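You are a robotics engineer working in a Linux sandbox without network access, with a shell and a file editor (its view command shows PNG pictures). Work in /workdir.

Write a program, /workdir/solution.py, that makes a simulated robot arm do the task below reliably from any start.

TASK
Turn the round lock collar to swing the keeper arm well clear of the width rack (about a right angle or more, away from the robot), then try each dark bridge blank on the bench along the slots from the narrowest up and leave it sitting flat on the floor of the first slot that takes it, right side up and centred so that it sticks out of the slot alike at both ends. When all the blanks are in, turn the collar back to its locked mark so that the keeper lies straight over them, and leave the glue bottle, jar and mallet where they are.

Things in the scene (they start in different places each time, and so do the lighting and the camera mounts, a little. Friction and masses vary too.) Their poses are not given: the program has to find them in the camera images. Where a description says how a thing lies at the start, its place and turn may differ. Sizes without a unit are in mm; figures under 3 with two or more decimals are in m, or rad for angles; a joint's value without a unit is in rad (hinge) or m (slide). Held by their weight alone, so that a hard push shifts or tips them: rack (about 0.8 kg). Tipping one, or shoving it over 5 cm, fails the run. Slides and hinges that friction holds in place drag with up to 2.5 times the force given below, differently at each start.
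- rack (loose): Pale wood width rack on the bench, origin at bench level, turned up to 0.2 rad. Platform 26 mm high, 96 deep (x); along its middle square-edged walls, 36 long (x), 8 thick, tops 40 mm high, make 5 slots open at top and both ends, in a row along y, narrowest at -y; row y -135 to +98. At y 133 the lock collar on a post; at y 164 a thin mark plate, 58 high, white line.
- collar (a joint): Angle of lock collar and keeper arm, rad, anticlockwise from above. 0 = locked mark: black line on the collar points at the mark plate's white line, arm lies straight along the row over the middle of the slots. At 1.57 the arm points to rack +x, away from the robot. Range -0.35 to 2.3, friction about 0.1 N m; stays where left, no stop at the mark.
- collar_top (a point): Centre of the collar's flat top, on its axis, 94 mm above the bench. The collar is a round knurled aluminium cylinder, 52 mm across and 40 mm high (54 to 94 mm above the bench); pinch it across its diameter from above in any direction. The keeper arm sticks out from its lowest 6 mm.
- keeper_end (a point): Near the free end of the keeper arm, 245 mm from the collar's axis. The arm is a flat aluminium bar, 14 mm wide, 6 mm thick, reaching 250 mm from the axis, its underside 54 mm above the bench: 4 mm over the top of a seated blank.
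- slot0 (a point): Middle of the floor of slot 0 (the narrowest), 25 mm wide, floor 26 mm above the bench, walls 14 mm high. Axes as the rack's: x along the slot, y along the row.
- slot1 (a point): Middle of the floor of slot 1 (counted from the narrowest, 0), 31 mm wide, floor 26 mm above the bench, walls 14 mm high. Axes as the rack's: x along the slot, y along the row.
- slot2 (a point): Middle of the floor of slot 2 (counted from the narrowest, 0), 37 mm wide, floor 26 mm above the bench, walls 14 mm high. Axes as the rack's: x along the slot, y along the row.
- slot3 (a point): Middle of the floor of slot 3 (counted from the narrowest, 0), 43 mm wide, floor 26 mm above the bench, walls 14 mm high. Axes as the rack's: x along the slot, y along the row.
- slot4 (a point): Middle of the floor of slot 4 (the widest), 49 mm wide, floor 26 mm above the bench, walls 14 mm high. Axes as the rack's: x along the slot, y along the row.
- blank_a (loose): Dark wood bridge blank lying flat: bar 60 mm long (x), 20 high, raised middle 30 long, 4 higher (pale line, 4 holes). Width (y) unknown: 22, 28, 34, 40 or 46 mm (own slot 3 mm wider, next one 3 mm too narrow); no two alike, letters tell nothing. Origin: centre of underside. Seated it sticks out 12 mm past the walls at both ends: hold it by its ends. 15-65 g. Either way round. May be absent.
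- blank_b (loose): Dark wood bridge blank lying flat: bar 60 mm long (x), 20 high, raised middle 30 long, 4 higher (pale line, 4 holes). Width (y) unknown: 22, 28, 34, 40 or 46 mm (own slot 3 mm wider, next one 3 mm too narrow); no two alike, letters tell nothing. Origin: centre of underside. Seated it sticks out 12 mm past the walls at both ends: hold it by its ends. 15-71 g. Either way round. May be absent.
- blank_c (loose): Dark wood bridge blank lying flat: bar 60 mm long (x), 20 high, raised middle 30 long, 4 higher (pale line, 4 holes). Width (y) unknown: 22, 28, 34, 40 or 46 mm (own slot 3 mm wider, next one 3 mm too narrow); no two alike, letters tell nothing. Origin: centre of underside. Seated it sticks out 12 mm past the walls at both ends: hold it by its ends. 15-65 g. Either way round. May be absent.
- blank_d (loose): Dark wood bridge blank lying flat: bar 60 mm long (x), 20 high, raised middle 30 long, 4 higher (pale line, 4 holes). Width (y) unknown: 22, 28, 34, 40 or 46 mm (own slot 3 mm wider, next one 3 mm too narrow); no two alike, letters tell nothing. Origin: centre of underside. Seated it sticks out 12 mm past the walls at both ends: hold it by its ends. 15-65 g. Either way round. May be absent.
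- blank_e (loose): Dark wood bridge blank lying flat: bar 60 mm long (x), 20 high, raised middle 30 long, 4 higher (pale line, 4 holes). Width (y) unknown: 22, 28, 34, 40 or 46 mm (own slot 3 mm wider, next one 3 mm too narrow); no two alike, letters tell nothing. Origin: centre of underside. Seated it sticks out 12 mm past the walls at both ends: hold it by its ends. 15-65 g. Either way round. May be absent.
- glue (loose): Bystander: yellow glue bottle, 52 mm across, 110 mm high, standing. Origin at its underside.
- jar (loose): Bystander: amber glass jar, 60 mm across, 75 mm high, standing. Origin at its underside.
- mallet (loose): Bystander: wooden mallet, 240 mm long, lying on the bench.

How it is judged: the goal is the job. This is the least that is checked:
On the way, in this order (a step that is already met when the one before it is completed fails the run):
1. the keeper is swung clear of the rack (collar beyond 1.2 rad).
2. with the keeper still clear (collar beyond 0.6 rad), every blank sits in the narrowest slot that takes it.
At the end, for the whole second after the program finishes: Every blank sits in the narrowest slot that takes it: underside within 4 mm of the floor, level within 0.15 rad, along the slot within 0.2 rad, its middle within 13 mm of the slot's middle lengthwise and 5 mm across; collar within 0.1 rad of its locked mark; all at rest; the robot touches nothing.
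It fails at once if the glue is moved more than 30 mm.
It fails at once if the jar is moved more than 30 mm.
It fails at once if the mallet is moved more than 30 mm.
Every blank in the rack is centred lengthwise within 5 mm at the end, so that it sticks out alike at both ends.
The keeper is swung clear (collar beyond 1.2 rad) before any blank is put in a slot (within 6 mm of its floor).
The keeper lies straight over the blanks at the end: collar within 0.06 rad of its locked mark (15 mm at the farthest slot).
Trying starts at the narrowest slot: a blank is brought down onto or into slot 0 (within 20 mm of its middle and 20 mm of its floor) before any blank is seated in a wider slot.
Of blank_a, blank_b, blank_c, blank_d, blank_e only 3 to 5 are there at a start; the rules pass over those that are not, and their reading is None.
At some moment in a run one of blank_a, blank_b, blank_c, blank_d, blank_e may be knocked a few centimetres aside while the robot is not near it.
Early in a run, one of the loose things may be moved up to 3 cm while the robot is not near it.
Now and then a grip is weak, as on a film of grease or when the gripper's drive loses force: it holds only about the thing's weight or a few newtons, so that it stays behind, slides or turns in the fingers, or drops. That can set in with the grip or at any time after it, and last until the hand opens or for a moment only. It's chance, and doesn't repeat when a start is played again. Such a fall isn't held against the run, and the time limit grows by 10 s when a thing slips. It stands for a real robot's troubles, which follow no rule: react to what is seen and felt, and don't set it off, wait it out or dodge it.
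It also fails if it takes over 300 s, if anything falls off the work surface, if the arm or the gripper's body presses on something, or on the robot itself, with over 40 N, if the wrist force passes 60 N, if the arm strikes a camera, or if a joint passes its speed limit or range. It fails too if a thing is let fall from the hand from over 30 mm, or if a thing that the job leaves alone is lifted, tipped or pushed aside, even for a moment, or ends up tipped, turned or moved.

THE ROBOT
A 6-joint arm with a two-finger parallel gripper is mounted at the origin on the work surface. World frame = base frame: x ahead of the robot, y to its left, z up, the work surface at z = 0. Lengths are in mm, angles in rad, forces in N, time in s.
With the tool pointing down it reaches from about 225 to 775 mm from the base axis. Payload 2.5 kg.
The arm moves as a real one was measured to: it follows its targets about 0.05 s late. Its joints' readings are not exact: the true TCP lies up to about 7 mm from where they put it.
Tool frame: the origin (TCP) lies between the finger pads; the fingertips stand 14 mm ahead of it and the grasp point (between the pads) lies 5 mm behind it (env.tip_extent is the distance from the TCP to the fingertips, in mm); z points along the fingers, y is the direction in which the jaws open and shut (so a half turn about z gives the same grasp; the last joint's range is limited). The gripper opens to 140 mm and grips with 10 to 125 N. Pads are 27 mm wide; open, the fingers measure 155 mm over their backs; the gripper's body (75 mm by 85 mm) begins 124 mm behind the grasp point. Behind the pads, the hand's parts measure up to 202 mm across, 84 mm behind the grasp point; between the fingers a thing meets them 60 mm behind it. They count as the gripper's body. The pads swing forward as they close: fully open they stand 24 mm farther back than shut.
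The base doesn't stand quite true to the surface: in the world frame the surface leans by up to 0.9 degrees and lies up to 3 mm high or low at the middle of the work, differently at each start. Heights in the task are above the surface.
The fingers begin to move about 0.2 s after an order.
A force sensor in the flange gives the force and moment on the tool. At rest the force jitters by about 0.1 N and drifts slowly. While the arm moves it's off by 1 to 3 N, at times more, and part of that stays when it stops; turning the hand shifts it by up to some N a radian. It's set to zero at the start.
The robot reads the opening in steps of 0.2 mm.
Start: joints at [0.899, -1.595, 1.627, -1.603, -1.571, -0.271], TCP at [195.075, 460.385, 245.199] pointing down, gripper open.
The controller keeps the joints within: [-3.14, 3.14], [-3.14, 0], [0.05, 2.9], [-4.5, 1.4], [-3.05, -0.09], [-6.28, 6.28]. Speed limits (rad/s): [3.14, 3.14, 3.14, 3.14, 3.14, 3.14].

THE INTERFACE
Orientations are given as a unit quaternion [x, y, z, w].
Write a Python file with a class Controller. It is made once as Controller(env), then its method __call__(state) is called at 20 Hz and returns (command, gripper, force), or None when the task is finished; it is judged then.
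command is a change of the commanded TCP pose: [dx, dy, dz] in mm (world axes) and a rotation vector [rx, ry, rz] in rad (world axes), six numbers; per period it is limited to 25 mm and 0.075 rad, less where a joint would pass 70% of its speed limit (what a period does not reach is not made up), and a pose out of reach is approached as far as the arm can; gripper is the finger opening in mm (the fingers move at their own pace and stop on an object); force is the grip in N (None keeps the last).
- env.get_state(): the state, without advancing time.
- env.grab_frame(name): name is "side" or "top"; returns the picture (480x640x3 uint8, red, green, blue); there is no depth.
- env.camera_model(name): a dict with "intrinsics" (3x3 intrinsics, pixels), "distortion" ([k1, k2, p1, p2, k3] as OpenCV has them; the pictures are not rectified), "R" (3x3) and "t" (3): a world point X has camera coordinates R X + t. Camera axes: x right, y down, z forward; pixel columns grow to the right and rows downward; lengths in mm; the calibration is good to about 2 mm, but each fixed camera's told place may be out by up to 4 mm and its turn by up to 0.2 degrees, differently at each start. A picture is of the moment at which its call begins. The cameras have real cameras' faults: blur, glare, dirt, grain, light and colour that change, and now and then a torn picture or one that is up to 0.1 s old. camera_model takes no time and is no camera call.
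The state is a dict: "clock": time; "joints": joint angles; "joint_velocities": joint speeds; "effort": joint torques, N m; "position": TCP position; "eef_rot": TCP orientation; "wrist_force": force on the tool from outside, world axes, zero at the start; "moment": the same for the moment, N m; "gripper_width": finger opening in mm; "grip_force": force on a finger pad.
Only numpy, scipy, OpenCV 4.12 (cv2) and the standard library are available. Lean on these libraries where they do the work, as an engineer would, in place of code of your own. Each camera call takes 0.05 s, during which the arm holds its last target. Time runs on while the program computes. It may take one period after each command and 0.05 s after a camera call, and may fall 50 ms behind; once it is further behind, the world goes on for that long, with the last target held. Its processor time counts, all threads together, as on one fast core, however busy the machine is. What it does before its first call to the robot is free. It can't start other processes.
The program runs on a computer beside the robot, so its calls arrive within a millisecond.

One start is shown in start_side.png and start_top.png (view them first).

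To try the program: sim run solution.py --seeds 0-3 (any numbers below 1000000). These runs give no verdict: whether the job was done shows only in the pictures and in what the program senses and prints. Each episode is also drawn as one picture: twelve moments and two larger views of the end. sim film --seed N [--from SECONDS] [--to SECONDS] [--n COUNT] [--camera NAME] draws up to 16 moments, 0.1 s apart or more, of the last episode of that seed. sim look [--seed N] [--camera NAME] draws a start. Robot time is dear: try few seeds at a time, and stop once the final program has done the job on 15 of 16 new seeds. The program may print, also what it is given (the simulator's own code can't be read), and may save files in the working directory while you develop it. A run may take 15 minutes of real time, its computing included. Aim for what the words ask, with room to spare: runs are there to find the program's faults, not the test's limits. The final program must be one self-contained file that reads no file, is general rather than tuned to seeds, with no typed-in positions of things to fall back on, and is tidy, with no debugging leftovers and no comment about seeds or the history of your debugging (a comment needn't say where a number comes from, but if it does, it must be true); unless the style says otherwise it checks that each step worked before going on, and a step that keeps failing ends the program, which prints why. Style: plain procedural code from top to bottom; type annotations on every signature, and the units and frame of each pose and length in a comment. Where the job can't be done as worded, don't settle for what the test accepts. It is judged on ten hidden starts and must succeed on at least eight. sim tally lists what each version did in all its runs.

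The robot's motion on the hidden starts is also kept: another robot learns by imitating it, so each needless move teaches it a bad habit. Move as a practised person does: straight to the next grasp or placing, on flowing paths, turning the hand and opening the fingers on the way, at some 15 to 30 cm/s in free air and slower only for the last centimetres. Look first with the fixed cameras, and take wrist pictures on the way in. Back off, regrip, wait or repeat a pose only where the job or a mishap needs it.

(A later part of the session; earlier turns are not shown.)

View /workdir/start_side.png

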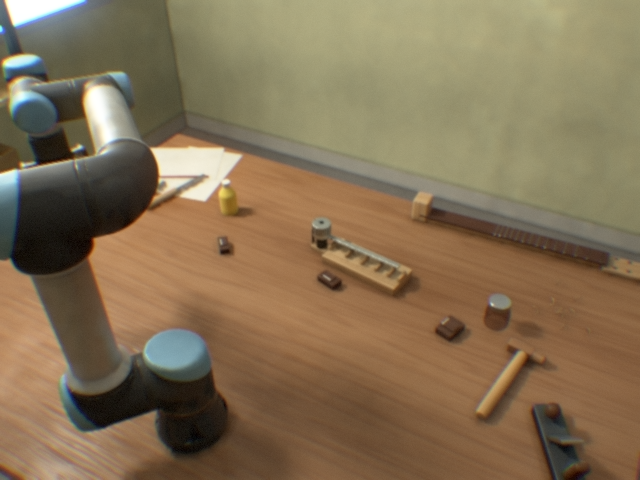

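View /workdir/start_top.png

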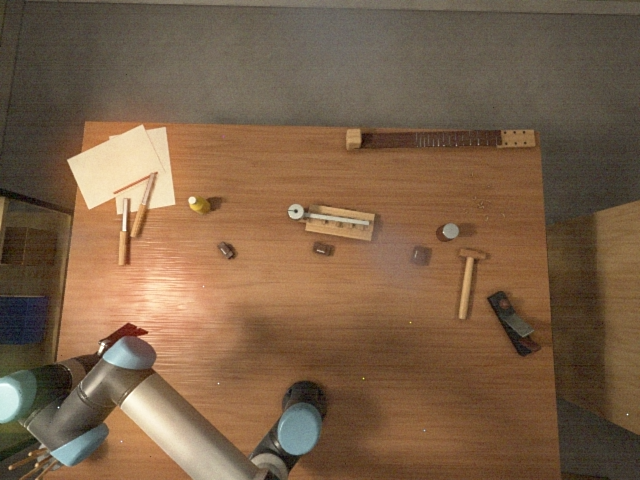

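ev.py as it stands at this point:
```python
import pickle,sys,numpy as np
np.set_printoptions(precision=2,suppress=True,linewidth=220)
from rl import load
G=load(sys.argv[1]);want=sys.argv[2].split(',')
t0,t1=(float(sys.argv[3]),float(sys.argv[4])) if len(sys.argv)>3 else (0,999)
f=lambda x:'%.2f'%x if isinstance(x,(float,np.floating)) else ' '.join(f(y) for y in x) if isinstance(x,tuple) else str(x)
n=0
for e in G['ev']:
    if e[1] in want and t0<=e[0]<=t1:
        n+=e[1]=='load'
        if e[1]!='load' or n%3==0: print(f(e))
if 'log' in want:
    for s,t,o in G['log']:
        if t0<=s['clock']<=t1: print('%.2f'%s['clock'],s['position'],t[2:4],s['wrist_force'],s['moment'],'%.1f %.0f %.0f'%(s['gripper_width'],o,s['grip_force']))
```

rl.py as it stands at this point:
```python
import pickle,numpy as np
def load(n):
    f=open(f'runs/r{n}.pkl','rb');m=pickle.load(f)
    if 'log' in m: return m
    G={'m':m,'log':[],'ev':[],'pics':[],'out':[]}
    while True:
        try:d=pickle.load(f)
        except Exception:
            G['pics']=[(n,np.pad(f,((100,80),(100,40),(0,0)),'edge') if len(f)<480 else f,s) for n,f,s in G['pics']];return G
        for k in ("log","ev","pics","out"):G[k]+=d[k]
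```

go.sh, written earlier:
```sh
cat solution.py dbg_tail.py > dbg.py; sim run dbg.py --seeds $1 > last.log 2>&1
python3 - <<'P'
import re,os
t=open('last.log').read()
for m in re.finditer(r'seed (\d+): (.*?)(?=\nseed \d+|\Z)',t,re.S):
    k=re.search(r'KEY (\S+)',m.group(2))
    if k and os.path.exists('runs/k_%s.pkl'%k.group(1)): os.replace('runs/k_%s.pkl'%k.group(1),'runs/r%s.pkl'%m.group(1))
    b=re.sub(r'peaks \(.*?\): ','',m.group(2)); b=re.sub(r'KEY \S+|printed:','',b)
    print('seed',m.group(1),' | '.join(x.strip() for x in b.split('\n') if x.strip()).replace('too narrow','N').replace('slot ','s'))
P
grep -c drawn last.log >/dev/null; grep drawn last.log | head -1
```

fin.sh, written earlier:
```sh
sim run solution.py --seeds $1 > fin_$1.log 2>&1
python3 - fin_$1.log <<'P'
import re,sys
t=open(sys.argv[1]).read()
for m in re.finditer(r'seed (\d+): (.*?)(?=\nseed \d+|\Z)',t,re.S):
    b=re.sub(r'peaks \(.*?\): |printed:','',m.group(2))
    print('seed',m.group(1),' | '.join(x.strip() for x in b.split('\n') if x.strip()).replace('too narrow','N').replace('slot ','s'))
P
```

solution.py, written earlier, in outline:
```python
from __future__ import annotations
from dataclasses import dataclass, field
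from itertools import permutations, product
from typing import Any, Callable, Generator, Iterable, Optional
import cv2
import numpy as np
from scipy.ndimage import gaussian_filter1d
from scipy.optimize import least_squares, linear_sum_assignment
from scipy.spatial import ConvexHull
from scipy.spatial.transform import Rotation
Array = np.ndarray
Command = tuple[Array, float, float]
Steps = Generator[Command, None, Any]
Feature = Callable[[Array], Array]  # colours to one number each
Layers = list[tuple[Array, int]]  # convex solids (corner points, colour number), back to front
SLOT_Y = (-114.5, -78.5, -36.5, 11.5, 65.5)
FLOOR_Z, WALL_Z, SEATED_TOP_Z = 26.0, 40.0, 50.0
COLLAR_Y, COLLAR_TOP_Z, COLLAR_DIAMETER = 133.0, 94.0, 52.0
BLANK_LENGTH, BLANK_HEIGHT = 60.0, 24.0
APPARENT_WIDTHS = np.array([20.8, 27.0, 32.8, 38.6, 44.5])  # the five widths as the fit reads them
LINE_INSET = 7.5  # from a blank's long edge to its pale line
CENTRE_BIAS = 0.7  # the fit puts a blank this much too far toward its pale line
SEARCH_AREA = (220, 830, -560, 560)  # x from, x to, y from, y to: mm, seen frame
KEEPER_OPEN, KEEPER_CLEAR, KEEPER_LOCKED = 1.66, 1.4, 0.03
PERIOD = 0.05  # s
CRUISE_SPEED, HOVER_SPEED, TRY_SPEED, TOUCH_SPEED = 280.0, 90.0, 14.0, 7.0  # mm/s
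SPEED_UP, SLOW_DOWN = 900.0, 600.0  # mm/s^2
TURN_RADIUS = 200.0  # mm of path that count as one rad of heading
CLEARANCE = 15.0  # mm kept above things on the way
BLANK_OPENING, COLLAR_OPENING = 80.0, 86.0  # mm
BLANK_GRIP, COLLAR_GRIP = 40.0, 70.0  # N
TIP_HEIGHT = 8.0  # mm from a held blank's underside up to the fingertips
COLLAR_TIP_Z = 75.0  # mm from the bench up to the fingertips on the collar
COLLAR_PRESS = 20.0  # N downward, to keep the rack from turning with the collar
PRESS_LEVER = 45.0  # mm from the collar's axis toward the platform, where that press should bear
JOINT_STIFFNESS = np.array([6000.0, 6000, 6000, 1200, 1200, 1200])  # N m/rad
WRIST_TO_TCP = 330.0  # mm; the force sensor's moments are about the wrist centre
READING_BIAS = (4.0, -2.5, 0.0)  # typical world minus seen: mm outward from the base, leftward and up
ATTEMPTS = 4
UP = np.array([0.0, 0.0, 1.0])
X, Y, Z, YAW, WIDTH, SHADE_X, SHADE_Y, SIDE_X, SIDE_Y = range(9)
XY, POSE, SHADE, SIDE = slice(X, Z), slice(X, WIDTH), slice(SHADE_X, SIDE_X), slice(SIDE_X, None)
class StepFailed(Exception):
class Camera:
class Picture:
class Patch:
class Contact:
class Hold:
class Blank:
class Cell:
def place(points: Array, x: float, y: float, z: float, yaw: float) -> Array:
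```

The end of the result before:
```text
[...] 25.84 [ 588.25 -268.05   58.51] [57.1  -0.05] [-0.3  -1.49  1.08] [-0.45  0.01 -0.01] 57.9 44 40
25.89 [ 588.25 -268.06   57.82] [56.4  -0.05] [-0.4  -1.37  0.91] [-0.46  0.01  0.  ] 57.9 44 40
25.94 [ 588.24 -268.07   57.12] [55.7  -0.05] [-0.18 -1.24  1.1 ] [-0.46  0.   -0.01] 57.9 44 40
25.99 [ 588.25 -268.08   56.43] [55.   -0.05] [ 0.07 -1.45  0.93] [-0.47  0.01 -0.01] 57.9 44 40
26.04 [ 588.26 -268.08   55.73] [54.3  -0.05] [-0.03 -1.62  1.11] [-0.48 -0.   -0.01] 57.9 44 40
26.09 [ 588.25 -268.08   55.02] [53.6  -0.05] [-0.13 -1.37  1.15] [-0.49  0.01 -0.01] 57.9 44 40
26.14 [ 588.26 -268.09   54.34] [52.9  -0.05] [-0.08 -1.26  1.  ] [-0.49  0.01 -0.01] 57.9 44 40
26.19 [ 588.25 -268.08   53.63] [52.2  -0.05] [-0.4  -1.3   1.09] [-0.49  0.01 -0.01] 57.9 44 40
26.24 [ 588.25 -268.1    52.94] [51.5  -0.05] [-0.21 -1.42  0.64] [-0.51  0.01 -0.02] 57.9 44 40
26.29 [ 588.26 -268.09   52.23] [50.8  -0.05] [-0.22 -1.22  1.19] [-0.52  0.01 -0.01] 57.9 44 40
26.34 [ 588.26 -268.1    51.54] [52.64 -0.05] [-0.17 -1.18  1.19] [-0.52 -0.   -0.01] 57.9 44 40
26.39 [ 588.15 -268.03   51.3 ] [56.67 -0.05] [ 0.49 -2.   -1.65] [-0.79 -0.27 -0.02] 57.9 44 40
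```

```bash
cd /workdir && export OMP_NUM_THREADS=1 OPENBLAS_NUM_THREADS=1; python3 ev.py 25 fblank 0 9; python3 - <<'E'
import glob,numpy as np,solution as S
from solution import *
from rl import load
np.set_printoptions(precision=1,suppress=True,linewidth=220);R=[]
for f in sorted(glob.glob('runs/r*.pkl')):
    G=load(f[6:-4]);E=[e for e in G['ev'] if e[1]=='fblank'];L=[]
    for e in E:
        if e[0]==E[0][0] and not any(np.allclose(e[3],l) for l in L): L.append(e[3])
    cams={n:make_camera(n,G['m'][n]) for n in('top','side')};L=np.array(L);ms=L[:,7:].mean(0);r=[]
    for l in L:
        s,t=((l[:2]-cams[n].centre[:2])/cams[n].centre[2] for n in('side','top'));d=l[7:]-np.median(L[:,7:],0);r.append((d@(s-t)/np.sum((s-t)**2),np.cross(d,s-t)/np.linalg.norm(s-t)))
    r=np.array(r);C=[e for e in G['ev'] if e[1]=='creep']
    print(f[6:-4],'rise',r[:,0],'across',r[:,1],'tilt0',C[1][5][1:]*1000 if len(C)>1 else '','end',C[-1][5][1:]*1000 if C else '')
E
```

```text
7.99 fblank there [444.33 -55.61   0.     1.83  32.01  -0.8   -0.99   6.53   2.25]
7.99 fblank there [ 406.33 -231.92    0.      3.6    44.07   -0.73   -1.02    7.88    3.  ]
7.99 fblank changed [486.01 248.13   0.     0.23  20.8   -0.79  -0.73  -5.73  -6.37]
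7.99 fblank changed [486.01 248.13   0.     0.23  20.8   -0.79  -0.73  -5.73  -6.37]
105 rise [-0.5  1.1  0.1 -0.5] across [-0.5 -0.2  0.3  0.2] tilt0 [1.6 1.2] end [-1.1 -0.4]
106 rise [-2.   0.1  0.3 -0.1  0.7] across [ 0.  -0.2  0.2 -0.  -0.2] tilt0 [3.2 2. ] end [9.5 1. ]
109 rise [ 1.7  0.3 -4.8  0.2 -4. ] across [-1.2 -0.5 -0.5  0.1 -0.3] tilt0 [ 1.1 -8.9] end [  6.8 -10.7]
11 rise [ 0.1  0.2  0.4 -1.  -1.6] across [ 0.4 -0.3  0.2  0.  -1.2] tilt0 [ 0.2 -2.3] end [ 8.4 -4.3]
112 rise [ 0.   0.1 -4.4] across [ 0.  -0.1 -0.9] tilt0 [ 3.8 -5.4] end [ 9.9 -8.6]
12 rise [ 4.6 -3.7  0.8 -0.8] across [ 0.7 -0.5  0.4 -0.4] tilt0 [  1.5 -10.8] end [10.6 -7.8]
16 rise [-2.3  2.  -1.7 -0.1  1.9] across [ 4.2  0.1 -2.9 -0.1  1.3] tilt0 [ 1.6 -1.4] end [ 1.7 -3.4]
17 rise [-1.5  1.2 -2.1  3.3] across [-0.2  0.   1.8 -0.4] tilt0 [0.6 6.8] end [4.4 8.6]
18 rise [ 0.1 -0.4  1.5 -2.5  0.5] across [-0.2  0.7 -0.7 -1.5  0.3] tilt0 [ 2.7 -1.2] end [15.4  2.2]
19 rise [-1.4 -1.1  1.1  5.1] across [ 1.   0.4 -0.4 -0.1] tilt0 [1.6 7.7] end [10.  7.]
20 rise [ 4.7  0.  -3.9  2.4 -1.4] across [-0.5  0.   1.   0.6  0.8] tilt0 [  1.3 -10.1] end [ 10.8 -10.1]
203 rise [0.  0.6 0. ] across [-0.4  0.7  0. ] tilt0 [-0.9 -0.4] end [ 4.9 -3. ]
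21 rise [ 1.2  0.  -2.3] across [0.6 0.  2.4] tilt0 [-0.8 -4.3] end [-2.7 -4.5]
22 rise [-0.8  0.  -0.5  2.7  3.8] across [-0.3  0.   0.7  1.5  1.5] tilt0 [-1.  -6.2] end [-1.1 -5.2]
23 rise [ 2.5 -1.6  0.6  0.3 -6.5] across [-0.2  0.3  0.3 -0.5 -0.4] tilt0 [ 0.1 -9.9] end [ 7.7 -9.6]
24 rise [ 0.2 -2.4  2.2 -1.3  0. ] across [-0.2  0.4 -0.   0.3  0. ] tilt0 [1.2 6.5] end [11.8 10.1]
25 rise [  0.    1.6 -15.3] across [0. 0. 1.] tilt0 [ -3.4 -21.8] end [ -3.4 -21.8]
26 rise [-1.2 -0.5  2.1 -0.1] across [-0.7 -0.4  0.6  1.3] tilt0 [ 1.5 -3.1] end [ 3. -4.]
27 rise [-0.1 -2.9  1.9] across [ 0.1 -1.7  0.3] tilt0 [0.8 5.7] end [12.9  5.7]
28 rise [-1.3 -0.2  0.5  0.5 -0.3] across [-0.8  1.2 -0.9 -1.9  1.4] tilt0 [ 1.1 -0.4] end [11.8  0.8]
29 rise [ 4.1 -1.4  0. ] across [-1.5  0.5  0. ] tilt0 [-1.8 -9.3] end [ 0.1 -9.1]
30 rise [-4.1  0.3  2.9 -0.3] across [-1.3 -0.4  0.3  0.4] tilt0 [ 3.3 -7.6] end [12.4 -9.3]
31 rise [-0.7  2.1  0.1  0.6  0.2] across [-0.4 -3.7 -0.5  0.9  0.3] tilt0 [ 1.8 -1.1] end [13.2  1.1]
32 rise [-1.   0.   1.1] across [-0.5  0.  -0.5] tilt0 [0.9 3.3] end [8.4 0.8]
33 rise [ 1.   2.7 -3.  -1. ] across [-0.6 -0.5  2.1  0.6] tilt0 [-1.2 -6.6] end [-0.8 -3.1]
34 rise [-1.  -0.6  0.6 -0.5  2.5] across [-0.2 -0.4  0.4  0.8  0.5] tilt0 [-0.1  3.5] end [1.2 3.1]
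35 rise [ 0.  -0.6  0.3] across [ 0.  -0.8  1.4] tilt0 [-0.2  2.7] end [-0.1  2.7]
36 rise [ 0.2 -0.9  0.2] across [ 0.5 -0.5 -0.3] tilt0 [-0.7  0.6] end [-2.9 -1.9]
37 rise [ 2.7  0.  -4.9] across [0.2 0.  0.6] tilt0 [ -2.  -11.2] end [ -1.4 -11. ]
38 rise [-1.7  0.9 -0.4] across [-1.2  0.6  0.7] tilt0 [ 1.8 -1.7] end [ 11.3 -11.6]
39 rise [-0.2  2.8 -0.4] across [-0.1  1.6  0.7] tilt0 [1.9 4.2] end [10.9  9.7]
40 rise [-0.6  0.8  0.4] across [ 1.  -2.3  0.2] tilt0 [-0.2  2.1] end [-6.2 -2. ]
41 rise [ 4.8  2.5 -5.7 -3. ] across [-0.3 -1.4 -0.6  2.1] tilt0 [  4.5 -13.3] end [  8.  -12.7]
42 rise [-4.8  2.9 -0.6  0.4  0. ] across [ 1.8 -0.4  0.6 -0.5  0. ] tilt0 [0.9 8.9] end [3.2 8.3]
43 rise [-0.1  1.6 -0.7] across [ 0.1 -1.6 -0.4] tilt0 [-1.2 -1.8] end [ 4.1 -1.3]
44 rise [ 0.   1.7 -4.1] across [ 0.   0.2 -0.6] tilt0 [ 1.4 -7.4] end [ 10. -13.]
45 rise [ 0.   0.3 -0.8] across [ 0.   1.9 -0.6] tilt0 [-0.1 -2.3] end [ 0.5 -1.5]
46 rise [ 0.2  0.3 -4.1  2.3 -3. ] across [ 0.1 -0.5  0.1  0.2 -1. ] tilt0 [ 2.8 -8.7] end [ 7.4 -9. ]
47 rise [ 0.7  0.8 -0.9 -0.8] across [-0.5 -1.4  0.4  1.2] tilt0 [ 0.2 -2.1] end [11.7  1.2]
48 rise [ 1.6  1.1 -2.  -1.1] across [ 1.   0.7 -1.3 -0.7] tilt0 [ 0.9 -5.8] end [ 4.7 -7.9]
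49 rise [ 6.5 -0.1 -1.   3.9 -0.1] across [-1.3  0.2  0.5 -0.3 -0.1] tilt0 [-1.9 10.7] end [ 2.4 12.1]
50 rise [ 1.7 -3.9 -1.7  0.4 -0.1] across [-0.8  0.4 -0.9 -0.1  0.2] tilt0 [-0.3  6.9] end [-4.5  7.8]
51 rise [ 5.4 -0.2 -1.9] across [ 0.1  0.3 -1.3] tilt0 [ 0.1 -8.5] end [ 7.1 -8.6]
52 rise [-1.8  0.   1. ] across [-0.8  0.  -0.3] tilt0 [0.5 4. ] end [1.9 2.8]
53 rise [-1.4  0.   0.5 -1.9  0.5] across [ 0.   0.  -0.1  0.1 -0. ] tilt0 [-3.5 -1.2] end [-4.3 -2.8]
54 rise [ 1.  -1.1 -0.7  1.8] across [ 0.7 -0.7 -1.3  2. ] tilt0 [-0.1  3.3] end [-0.8  5. ]
55 rise [  0.    5.  -11.2] across [ 0.  -3.6 -2.8] tilt0 [-10.8   0.2] end [-9.9  0.6]
56 rise [ 1.8  1.8  0.  -1.  -2.3] across [ 0.4  0.2  0.   0.1 -0.4] tilt0 [-0.6 -6.4] end [ 0.5 -6.7]
57 rise [ 0.4 -3.   1.   0.6] across [-0.2  3.9  1.1 -1.3] tilt0 [1.2 4.5] end [7.1 1.8]
<stdin>:11: DeprecationWarning: Arrays of 2-dimensional vectors are deprecated. Use arrays of 3-dimensional vectors instead. (deprecated in NumPy 2.0)
```

```bash
cd /workdir && wc -l solution.py && sed -n 1,520p solution.py
```

```bash
cd /workdir && sed -n 520,1020p solution.py
```

```bash
cd /workdir && sed -n 1020,1600p solution.py; cat fin.sh go.sh ed.py
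```

```text
1515 solution.py
"""Swing the keeper clear, seat each bridge blank in the narrowest slot that takes it, and lock up.

Units are mm, rad, N and s throughout; moments are in N m. Frames:
  world  the robot's base frame, as the joint readings give it.
  seen   the world frame as the top camera gives it, with z measured from the bench. It differs
         from the world frame by a few mm; that offset is felt out while turning the collar.
  rack   origin on the bench under the rack, x along the slots, y along the row.
  blank  origin in the middle of the underside, x along the bar, pale line on the +y side.
A hand pose is [x, y, z, heading, tilt x, tilt y] of the TCP in the world frame, where the heading
is the direction in which the jaws open and the tilts are small turns away from straight down.
"""
from __future__ import annotations

from dataclasses import dataclass, field
from itertools import permutations, product
from typing import Any, Callable, Generator, Iterable, Optional

import cv2
import numpy as np
from scipy.ndimage import gaussian_filter1d
from scipy.optimize import least_squares, linear_sum_assignment
from scipy.spatial import ConvexHull
from scipy.spatial.transform import Rotation

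Array = np.ndarray
Command = tuple[Array, float, float]
Steps = Generator[Command, None, Any]
Feature = Callable[[Array], Array]  # colours to one number each
Layers = list[tuple[Array, int]]  # convex solids (corner points, colour number), back to front

# The rack and the blanks: mm, rack frame.
SLOT_Y = (-114.5, -78.5, -36.5, 11.5, 65.5)
FLOOR_Z, WALL_Z, SEATED_TOP_Z = 26.0, 40.0, 50.0
COLLAR_Y, COLLAR_TOP_Z, COLLAR_DIAMETER = 133.0, 94.0, 52.0
BLANK_LENGTH, BLANK_HEIGHT = 60.0, 24.0
APPARENT_WIDTHS = np.array([20.8, 27.0, 32.8, 38.6, 44.5])  # the five widths as the fit reads them
LINE_INSET = 7.5  # from a blank's long edge to its pale line
CENTRE_BIAS = 0.7  # the fit puts a blank this much too far toward its pale line
SEARCH_AREA = (220, 830, -560, 560)  # x from, x to, y from, y to: mm, seen frame

# The collar's angles: rad from the locked mark.
KEEPER_OPEN, KEEPER_CLEAR, KEEPER_LOCKED = 1.66, 1.4, 0.03

# The hand.
PERIOD = 0.05  # s
CRUISE_SPEED, HOVER_SPEED, TRY_SPEED, TOUCH_SPEED = 280.0, 90.0, 14.0, 7.0  # mm/s
SPEED_UP, SLOW_DOWN = 900.0, 600.0  # mm/s^2
TURN_RADIUS = 200.0  # mm of path that count as one rad of heading
CLEARANCE = 15.0  # mm kept above things on the way
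BLANK_OPENING, COLLAR_OPENING = 80.0, 86.0  # mm
BLANK_GRIP, COLLAR_GRIP = 40.0, 70.0  # N
TIP_HEIGHT = 8.0  # mm from a held blank's underside up to the fingertips
COLLAR_TIP_Z = 75.0  # mm from the bench up to the fingertips on the collar
COLLAR_PRESS = 20.0  # N downward, to keep the rack from turning with the collar
PRESS_LEVER = 45.0  # mm from the collar's axis toward the platform, where that press should bear
JOINT_STIFFNESS = np.array([6000.0, 6000, 6000, 1200, 1200, 1200])  # N m/rad
WRIST_TO_TCP = 330.0  # mm; the force sensor's moments are about the wrist centre
READING_BIAS = (4.0, -2.5, 0.0)  # typical world minus seen: mm outward from the base, leftward and up
ATTEMPTS = 4
UP = np.array([0.0, 0.0, 1.0])

# A blank's look is the vector below: its pose (mm and rad, seen frame), its width (mm), the run of
# its shadow per mm of height, and how far from that pose the side camera sees it (mm).
X, Y, Z, YAW, WIDTH, SHADE_X, SHADE_Y, SIDE_X, SIDE_Y = range(9)
XY, POSE, SHADE, SIDE = slice(X, Z), slice(X, WIDTH), slice(SHADE_X, SIDE_X), slice(SIDE_X, None)


class StepFailed(Exception):
    """A step of the job kept failing; the text says which."""


@dataclass
class Camera:
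    name: str
    intrinsics: Array  # pixels
    distortion: Array
    rotation: Array  # world to camera
    translation: Array  # mm
    centre: Array  # mm, world frame


@dataclass
class Picture:
    camera: Camera
    image: Array  # RGB, scaled to a mean of 100
    visible: Array  # 1 where the arm hides nothing


@dataclass
class Patch:
    """The part of a picture that a model is compared with."""
    camera: Camera
    origin: tuple[int, int]  # pixels
    grid: Array  # homogeneous pixel coordinates over the bounding box
    keep: Array  # flat indices of the pixels in use
    ramps: Array  # lets the backdrop's colour vary across the patch
    seen: Array  # RGB of the pixels in use
    share: float  # part of the wanted region that is visible
    beside: list[Array]  # solids that are left out but may cast shadows in: mm, seen frame


@dataclass
class Contact:
    height: float  # of the TCP when it began, mm, world frame
    load: Array  # force and moment that it adds, world axes
    firm: bool


@dataclass
class Hold:
    """How a blank sits in the hand."""
    picked: Array  # hand pose at which it was taken
    drop: float  # from the TCP down to its underside, mm
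    leeway: float = 6.0  # how far out that may be, bench height included, mm


@dataclass(eq=False)
class Blank:
    look: Array
    odds: Array  # chance that each slot is its own
    view: Picture  # side picture from when it was last measured
    spot: Array  # x, y, z, yaw of a place on the bench that suits it: mm and rad, seen frame
    trim: float = 0.0  # the cell's trim when it was seated, mm
    checked_again: bool = False  # the hand has backed off from it for a new look
    first_slot: int = 0  # narrower slots have already refused it
    slot: Optional[int] = None  # set while it is seated


@dataclass
class Cell:
    """All that the program knows about the robot and the bench."""
    env: Any
    state: dict[str, Any] = field(default_factory=dict)
    cameras: dict[str, Camera] = field(default_factory=dict)
    target: Array = field(default_factory=lambda: np.zeros(6))  # hand pose last ordered
    previous: Array = field(default_factory=lambda: np.zeros(6))  # and the one before
    home: Array = field(default_factory=lambda: np.zeros(3))  # starting TCP, mm, world frame
    opening: float = COLLAR_OPENING  # mm
    grip: float = COLLAR_GRIP  # N
    held: float = 0.0  # mm between the pads of the blank in the hand, 0 if there is none
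    grip_gave: bool = False  # the pads' force has dropped since that blank was taken
    rack: Array = field(default_factory=lambda: np.zeros(4))  # x, y, z, yaw: mm and rad, seen frame
    collar: float = 0.0  # rad from the locked mark
    rack_view: Optional[Picture] = None  # side picture from when the rack's pose was last measured
    shade: Array = field(default_factory=lambda: np.zeros(2))  # run of the shadows per mm of height
    side_shift: Array = field(default_factory=lambda: np.zeros(2))  # side camera minus top camera, mm
    blanks: list[Blank] = field(default_factory=list)
    bystanders: list[Array] = field(default_factory=list)  # x, y, radius, height: mm, seen frame
    offset: Array = field(default_factory=lambda: np.zeros(2))  # world minus seen beyond the bias, mm
    trim: float = 0.0  # mm along the slots, learnt from how the seated blanks came to lie
    height_clues: list[Array] = field(default_factory=list)  # weighted equations for the bench plane
    bench: Array = field(default_factory=lambda: np.zeros(3))  # world z = bench . (1, x, y), mm
    bench_touched: bool = False


# ---------------------------------------------------------------------------------- geometry

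def place(points: Array, x: float, y: float, z: float, yaw: float) -> Array:
    """Turn points (mm) by yaw about z, then shift them."""
    c, s = np.cos(yaw), np.sin(yaw)
    return np.asarray(points, float) @ np.array([[c, s, 0], [-s, c, 0], [0, 0, 1]]) + (x, y, z)


def box(x0: float, x1: float, y0: float, y1: float, z0: float, z1: float) -> Array:
    """Corners of a box (mm), which may be flat."""
    return np.array(list(product({x0, x1}, {y0, y1}, {z0, z1})), float)


CIRCLE = np.array([(np.cos(a), np.sin(a), 0) for a in np.arange(16) * np.pi / 8])


def drum(x: float, y: float, radius: float, z0: float, z1: float) -> Array:
    """Rim points of an upright cylinder (mm), which may be flat."""
    return np.vstack([CIRCLE * radius + (x, y, z) for z in {z0, z1}])


def direction(angle: Any) -> Array:
    """Unit x, y at an angle (rad), or at each of an array of them."""
    return np.array([np.cos(angle), np.sin(angle)])


def nearest_heading(heading: float, near: float) -> float:
    """Of the headings that give the same grasp, the one closest to `near` (rad)."""
    return near + (heading - near + np.pi / 2) % np.pi - np.pi / 2


def changed(vector: Array, which: Any, values: Any) -> Array:
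    """A copy with some entries replaced."""
    new = vector.copy()
    new[which] = values
    return new


def on_rack(rack: Array, x: float, y: float) -> Array:
    """Seen-frame x, y of a rack-frame point (mm)."""
    return place((x, y, 0), *rack)[:2]


def in_rack_frame(rack: Array, point: Array) -> Array:
    """Rack-frame x, y of a seen-frame point (mm)."""
    return place((*(point[:2] - rack[:2]), 0), 0, 0, 0, -rack[YAW])[:2]


def over_rack(rack: Array, point: Array, margin: float) -> bool:
    """Whether a seen-frame point lies within `margin` (mm) of the platform."""
    x, y = in_rack_frame(rack, point)
    return abs(x) < 48 + margin and -135 - margin < y < 98 + margin


def arm_axes(joints: Array) -> tuple[Array, Array]:
    """A point (mm) on each of the six joint axes and their directions, world frame."""
    ahead = np.append(direction(joints[0]), 0)
    left = np.cross(UP, ahead)
    pitch = np.cumsum(joints[1:4])
    upper, fore, wrist = (np.cos(a) * ahead - np.sin(a) * UP for a in (*pitch[:2], pitch[2] + np.pi / 2))
    shoulder = 162.5 * UP
    elbow = shoulder + 425 * upper
    knuckle = elbow + 392.2 * fore
    centre = knuckle + 133.3 * left + 99.7 * wrist
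    tool = Rotation.from_rotvec(joints[4] * wrist).apply(left)
    return (np.array([shoulder, shoulder, elbow, knuckle, centre, centre]),
            np.array([UP, left, left, left, wrist, tool]))


# ---------------------------------------------------------------------------------- pictures

def make_camera(name: str, told: dict[str, Any]) -> Camera:
    rotation, translation = np.array(told["R"]), np.array(told["t"])
    return Camera(name, np.array(told["intrinsics"]), np.array(told["distortion"]),
                  rotation, translation, -rotation.T @ translation)


def project(camera: Camera, points: Array) -> Array:
    """Pixels of points (mm); much quicker than cv2.projectPoints on large grids."""
    local = points @ camera.rotation.T + camera.translation
    flat = local[..., :2] / local[..., 2:]
    r2 = flat[..., :1] ** 2 + flat[..., 1:] ** 2
    flat *= 1 + r2 * (camera.distortion[0] + r2 * camera.distortion[1])
    return flat * camera.intrinsics.diagonal()[:2] + camera.intrinsics[:2, 2]


def unhidden(camera: Camera, state: dict[str, Any]) -> Array:
    """Mask of the pixels that the arm, taken as a set of capsules (mm, world frame), leaves free."""
    (shoulder, _, elbow, knuckle, centre, _), (_, left, *_) = arm_axes(state["joints"])
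    _, jaw, down = Rotation.from_quat(state["eef_rot"]).as_matrix().T
    tcp, half = state["position"], state["gripper_width"] / 2
    capsules = [(np.zeros(3), shoulder, 80), (shoulder, shoulder + 150 * left, 75),
                (shoulder + 138 * left, elbow + 138 * left, 65), (elbow + 10 * left, elbow + 150 * left, 64),
                (elbow, knuckle, 47), (knuckle - 12 * left, knuckle + 140 * left, 48),
                (knuckle + 133 * left, centre, 48), (centre - 15 * down, tcp - 150 * down, 50)]
    for out in (jaw, -jaw):
        capsules += [(tcp + (half + 4) * out, tcp + (half + 10) * out - 50 * down, 18),
                     (tcp + (half + 12) * out - 70 * down, tcp + 30 * out - 130 * down, 28)]
    mask = np.ones((480, 640), np.uint8)
    for *ends, radius in capsules:
        rims = [project(camera, end) + CIRCLE[:, :2] * radius * camera.intrinsics[0, 0]
                / (camera.rotation @ end + camera.translation)[2] for end in ends]
        cv2.fillConvexPoly(mask, cv2.convexHull(np.vstack(rims).astype(np.int32)), 0)
    return mask


def take_picture(cell: Cell, name: str, steady: bool = True) -> Picture:
    """One frame or, if `steady`, the median of three, which drops grain and torn frames."""
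    frames = [cell.env.grab_frame(name) for _ in range(3 if steady else 1)]
    image, *others = (frame * np.float32(100 / frame[::4, ::4].mean()) for frame in frames)
    if steady:
        image = np.clip(image, np.minimum(*others), np.maximum(*others))
    return Picture(cell.cameras[name], image, unhidden(cell.cameras[name], cell.state))


def sample(picture: Picture, points: Array) -> tuple[Array, Array]:
    """Colour and visibility at a rows x columns array of points (mm, seen frame)."""
    pixels = project(picture.camera, points).astype(np.float32)
    return (cv2.remap(picture.image, pixels, None, cv2.INTER_LINEAR, borderMode=cv2.BORDER_REPLICATE),
            cv2.remap(picture.visible, pixels, None, cv2.INTER_NEAREST))


def plan_view(picture: Picture, z: float, step: float) -> tuple[Array, Array]:
    """The search area at height z redrawn at `step` mm a pixel, and each pixel's seen-frame point."""
    xs, ys = np.arange(*SEARCH_AREA[:2], step), np.arange(*SEARCH_AREA[2:], step)
    points = np.stack(np.broadcast_arrays(xs[None], ys[:, None], z), -1)
    return sample(picture, points)[0], points


def peaks(score: Array, spacing: int, floor: float, count: int) -> tuple[Array, Array]:
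    """Rows and columns of the highest local maxima."""
    top = (score == cv2.dilate(score, np.ones((2 * spacing + 1,) * 2))) & (score > floor)
    return tuple(np.argwhere(top)[np.argsort(-score[top])][:count].T)


def paleness(colours: Array) -> Array:
    """Tells the rack and the collar from the bench."""
    return np.log(colours[..., 1] + colours[..., 2] + 10)


def metalness(colours: Array) -> Array:
    """High on bare metal, low on wood, in light and shade alike."""
    return np.log(colours[..., 2] + 5) - 0.6 * np.log(colours[..., 0] + 5)


def yellowness(colours: Array) -> Array:
    """Higher on the rack than on a blank, in light and shade alike."""
    return np.log(colours + 5) @ np.float32([-0.5, 1, -0.5])


def darkness(colours: Array) -> Array:
    """Higher on a blank than on the lit rack."""
    return -np.log(colours[..., 0] + 5)


def blankness(colours: Array) -> Array:
    """Falls sharply from a blank to the rack, even where the rack is in shade."""
    return -np.log(colours[..., 1] + 5) - 3 * yellowness(colours)


def fine_detail(colours: Array, blur: float) -> Array:
    """Paleness without the grain (under `blur` pixels) and without the broad light and shade."""
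    pale = paleness(colours)
    return cv2.GaussianBlur(pale, (0, 0), blur) - cv2.GaussianBlur(pale, (0, 0), 4 * blur)


# ---------------------------------------------------------------------------------- model fitting

def shadow(points: Array, look: Array) -> Array:
    """Where points (mm, seen frame) cast their shadows on the surface that a blank lies on."""
    return points + (points[:, 2:] - look[Z]) * (look[SHADE_X], look[SHADE_Y], -1)


def pose_for(camera: Camera, look: Array) -> Array:
    """A thing's x, y, z, yaw as this camera sees it (mm, rad)."""
    return look[POSE] + (*look[SIDE], 0, 0) if camera.name == "side" else look[POSE]


def blank_layers(camera: Camera, look: Array) -> Layers:
    """Colours: 0 shadow, 1 long sides, 2 near end, 3 top, 4 pale line, 5 backdrop. Blank frame, mm."""
    pose, half = pose_for(camera, look), look[WIDTH] / 2
    end = np.copysign(29.5, (camera.centre - pose[:3])[:2] @ direction(pose[YAW]))
    line = half - LINE_INSET
    solids = [(box(-29.5, 29.5, -half, half, 0, 20), 1), (box(end, end, -half, half, 0, 20), 2),
              (box(-29.5, 29.5, -half, half, 20, 20), 3), (box(-15, 15, 2.4 - half, half - 2.4, 20, 24), 1),
              (box(-15, 15, 2.4 - half, half - 2.4, 24, 24), 3),
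              (box(-12.7, 12.7, line - 1.5, line + 1.5, 24.5, 24.5), 4)]
    layers = [(place(points, *pose), colour) for points, colour in solids]
    return [(shadow(layers[0][0], look), 0)] + layers


# A tie (a, b, ratio, weight) draws colour a toward ratio times colour b.
COLOUR_TIES = {"top": [(1, 3, 0.7, 15), (2, 3, 0.7, 15), (0, 5, 0.65, 5)],
               "side": [(1, 3, 0.5, 3), (2, 3, 0.5, 3), (0, 5, 0.7, 5)]}


def cut_patch(picture: Picture, solids: list[Array], margin: int, avoid: list[Array]) -> Patch:
    """The visible pixels within `margin` of some convex solids (mm), less those of `avoid`."""
    def outline(solid: Array) -> Array:
        return cv2.convexHull(np.round(project(picture.camera, solid)).astype(np.int32))

    mask = np.zeros_like(picture.visible)
    for solid in solids:
        cv2.fillConvexPoly(mask, outline(solid), 1)
        cv2.polylines(mask, [outline(solid)], True, 1, 2 * margin + 1)
    u0, v0, width, height = cv2.boundingRect(mask)
    wanted = max(np.count_nonzero(mask), 1)
    for solid in avoid:
        cv2.fillConvexPoly(mask, outline(solid), 0)
        cv2.polylines(mask, [outline(solid)], True, 0, 4)
    window = np.s_[v0:v0 + height, u0:u0 + width]
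    keep = np.flatnonzero(mask[window] & picture.visible[window])
    v, u = np.mgrid[:height, :width]
    grid = np.array([u, v, np.ones_like(u)], np.float32)
    ramps = (grid[:2].reshape(2, -1)[:, keep] - np.float32([[width / 2], [height / 2]])) / 20
    return Patch(picture.camera, (u0, v0), grid, keep, ramps,
                 picture.image[window].reshape(-1, 3)[keep], len(keep) / wanted, avoid)


def draw(patch: Patch, look: Array) -> Array:
    """Each colour's share in each pixel of the patch; edges are soft, so this is smooth in `look`."""
    layers = [(shadow(solid, look), 0) for solid in patch.beside] + blank_layers(patch.camera, look)
    shares = np.zeros((2 + max(colour for _, colour in layers), *patch.grid.shape[1:]), np.float32)
    shares[-1] = 1
    pixels = (project(patch.camera, np.vstack([points for points, _ in layers])) - patch.origin).astype(np.float32)
    for points, colour in reversed(layers):
        hull, pixels = cv2.convexHull(pixels[-len(points):])[:, 0], pixels[:-len(points)]
        u, v, width, height = cv2.boundingRect(hull)
        rows, columns = slice(max(v - 2, 0), max(v + height + 2, 0)), slice(max(u - 2, 0), max(u + width + 2, 0))
        uncovered = shares[-1, rows, columns]
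        if len(hull) < 3 or uncovered.size == 0:
            continue
        edges = np.concatenate([hull[1:], hull[:1]]) - hull
        edges /= 0.55 * np.hypot(edges[:, :1], edges[:, 1:]) + 1e-9
        lines = np.array([-edges[:, 1], edges[:, 0], edges[:, 1] * hull[:, 0] - edges[:, 0] * hull[:, 1]]).T
        depth = (lines @ patch.grid[:, rows, columns].reshape(3, -1)).min(0).reshape(uncovered.shape)
        cover = (0.5 + 0.5 * np.tanh(depth)) * uncovered
        shares[colour, rows, columns] += cover
        uncovered -= cover
    if patch.camera.name == "side":  # its lens is soft
        shares = np.array([cv2.GaussianBlur(share, (7, 7), 1.0) for share in shares])
    flat = shares.reshape(len(shares), -1)[:, patch.keep]
    return np.vstack([flat, flat[-1] * patch.ramps])


def colour_solver(patch: Patch, shares: Array, weights: Any = 1) -> Array:
    """The matrix that takes the patch's pixels to the model's best colours."""
    normal = (shares * weights) @ shares.T + 1e-3 * np.eye(len(shares))
    for a, b, ratio, weight in COLOUR_TIES[patch.camera.name]:
        normal[[a, a, b, b], [a, b, a, b]] += weight * np.array([1, -ratio, -ratio, ratio ** 2])
    return np.linalg.inv(normal).astype(np.float32) @ (shares * weights)


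def colours_of(patch: Patch, look: Array) -> Array:
    return colour_solver(patch, draw(patch, look)) @ patch.seen


def misfit(patch: Patch, look: Array) -> float:
    """The part of the patch's variance that the model leaves unexplained."""
    shares = draw(patch, look)
    error = patch.seen - shares.T @ (colour_solver(patch, shares) @ patch.seen)
    return float((error ** 2).mean() / (patch.seen.var(0).mean() + 1e-3))


def joint_misfit(patches: list[Patch], look: Array) -> float:
    return float(np.prod([misfit(patch, look) for patch in patches]))


def fit(patches: list[Patch], start: Array, spread: dict[int, float], rounds: int) -> Array:
    """Refine the entries named in `spread` (their prior widths) by robust Gauss-Newton steps."""
    free, sigma = list(spread), np.array(list(spread.values()), float)
    look = start.copy()
    for _ in range(rounds):
        hessian = np.diag(3 / sigma ** 2)
        gradient = hessian @ (start - look)[free]
        for patch in patches:
            shares = draw(patch, look)
            squares = ((patch.seen - shares.T @ (colour_solver(patch, shares) @ patch.seen)) ** 2).sum(1)
            noise = squares.mean() + 1e-3
            weights = 1 / (1 + squares / (6 * noise))
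            scale = np.sqrt(weights / noise)[:, None]
            solver = colour_solver(patch, shares, weights)
            colours = solver @ patch.seen
            slopes = [(draw(patch, changed(look, k, look[k] + step)) - shares).T @ colours / step
                      for k, step in zip(free, sigma / 50)]
            jacobian = np.array([((slope - shares.T @ (solver @ slope)) * scale).ravel() for slope in slopes])
            hessian = hessian + jacobian @ jacobian.T
            gradient = gradient + jacobian @ ((patch.seen - shares.T @ colours) * scale).ravel()
        change = np.linalg.solve(hessian, gradient)
        look[free] += np.clip(1.3 * change, -sigma / 2, sigma / 2)
        look[WIDTH] = max(look[WIDTH], APPARENT_WIDTHS[0] - 2)
        if np.abs(change / sigma).max() < 0.015:
            break
    return look


def align_side(patch: Patch, look: Array, shift: Array) -> Array:
    """The look with the side-camera shift, from a coarse grid round `shift` (mm), that suits a patch best."""
    looks = [changed(look, SIDE, shift + step) for step in product((0, -7, 7), repeat=2)]
    return min(looks, key=lambda look: misfit(patch, look))


# ---------------------------------------------------------------------------------- finding the rack

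def spot_keeper(picture: Picture, axis: Array) -> tuple[float, float]:
    """Angle (rad from seen -y) and contrast of the best grey bar out from an axis (mm, seen frame)."""
    angles = np.arange(-0.8, 2.8, 0.015)[:, None, None]
    radii = np.arange(60.0, 245, 6)[None, :, None]
    along = np.concatenate([np.sin(angles), -np.cos(angles), 0 * angles], -1)
    (left, shown_left), (bar, _), (right, shown_right) = (
        sample(picture, (*axis, 60) + radii * along + aside * np.cross(UP, along)) for aside in (-14, 0, 14))
    shown = shown_left & shown_right
    contrast = metalness(bar) - np.maximum(metalness(left), metalness(right))
    score = (np.clip(contrast, -0.1, 0.3) * shown).sum(1) / np.maximum(shown.sum(1), 12)
    return float(angles[score.argmax(), 0, 0]), float(score.max())


def spot_discs(top: Picture, z: float, radius: float, feature: Feature) -> Array:
    """Seen-frame x, y of the likeliest discs of this radius at height z (mm) that stand out in a feature."""
    step = 3.0
    view, points = plan_view(top, z, step)
    half = int(1.5 * radius / step)
    stencil = (np.hypot(*np.mgrid[-half:half + 1, -half:half + 1]) * step < radius).astype(np.float32)
    score = cv2.matchTemplate(feature(view), stencil, cv2.TM_CCOEFF_NORMED)
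    return points[half:, half:][peaks(score, 8, 0.2, 8)][:, :2]


def find_edges(top: Picture, points: Array, normals: Array, feature: Feature, reach: float) -> tuple[Array, Array]:
    """How far along each normal (mm) the feature falls most steeply, and whether that edge shows."""
    steps = np.arange(-reach, reach + 0.1, 0.5)
    colours, shown = sample(top, points[:, None] + steps[:, None] * normals[:, None])
    fall = -gaussian_filter1d(feature(colours), 2.5, axis=1, order=1, mode="nearest")
    weights = np.maximum(fall - 0.6 * fall.max(1, keepdims=True), 0)
    return weights @ steps / (weights.sum(1) + 1e-9), shown.all(1) & (fall.max(1) > 0.006)


def solve_robustly(rows: Array, values: Array) -> Array:
    """Least squares that pays little heed to residuals well over a millimetre."""
    return least_squares(lambda x: rows @ x - values, np.zeros(rows.shape[1]), lambda _: rows,
                         loss="cauchy", f_scale=0.7, x_scale="jac", ftol=1e-4).x


def measure_rack(cell: Cell, top: Picture) -> bool:
    """Refine the rack's pose from the rims of its platform and collar, if enough of them shows."""
    rim = [((48 * s, y, FLOOR_Z), (s, 0, 0)) for s in (1, -1) for y in range(-128, 92, 6)]
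    rim += [((x * s, -135, FLOOR_Z), (0, -1, 0)) for s in (1, -1) for x in range(24, 44, 2)]
    rim += [((x * s, 98, FLOOR_Z), (0, 1, 0)) for s in (1, -1) for x in range(34, 44)]
    rim += [(out * COLLAR_DIAMETER / 2 + (0, COLLAR_Y, COLLAR_TOP_Z), out) for out in np.vstack([CIRCLE] * 2)]
    points, normals = np.array(rim, float).transpose(1, 0, 2)
    turning = points[:, 0] * normals[:, 1] - points[:, 1] * normals[:, 0]
    near_rim = points[:, 0] == -48  # its side face shows too, so it may seem to lie farther out
    rows = np.column_stack([normals[:, :2], turning, near_rim, points[:, 2] == FLOOR_Z, points[:, 2] > FLOOR_Z])
    rack = cell.rack.copy()
    for _ in range(3):
        misses, shown = find_edges(top, place(points, *rack), place(normals, 0, 0, 0, rack[YAW]), paleness, 7)
        if shown.mean() < 0.5 or min(np.sum(shown & (normals[:, 1] * s > 0.7)) for s in (1, -1)) < 8:
            return False
        dx, dy, turn, *_ = solve_robustly(np.vstack([rows[shown], 0.3 * np.eye(6)]), np.append(misses[shown], [0] * 6))
        rack[XY], rack[YAW] = on_rack(rack, dx, dy), rack[YAW] + turn
    if np.mean(np.abs(misses[shown]) < 2.5) < 0.6:
        return False
    cell.rack = rack
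    return True
```

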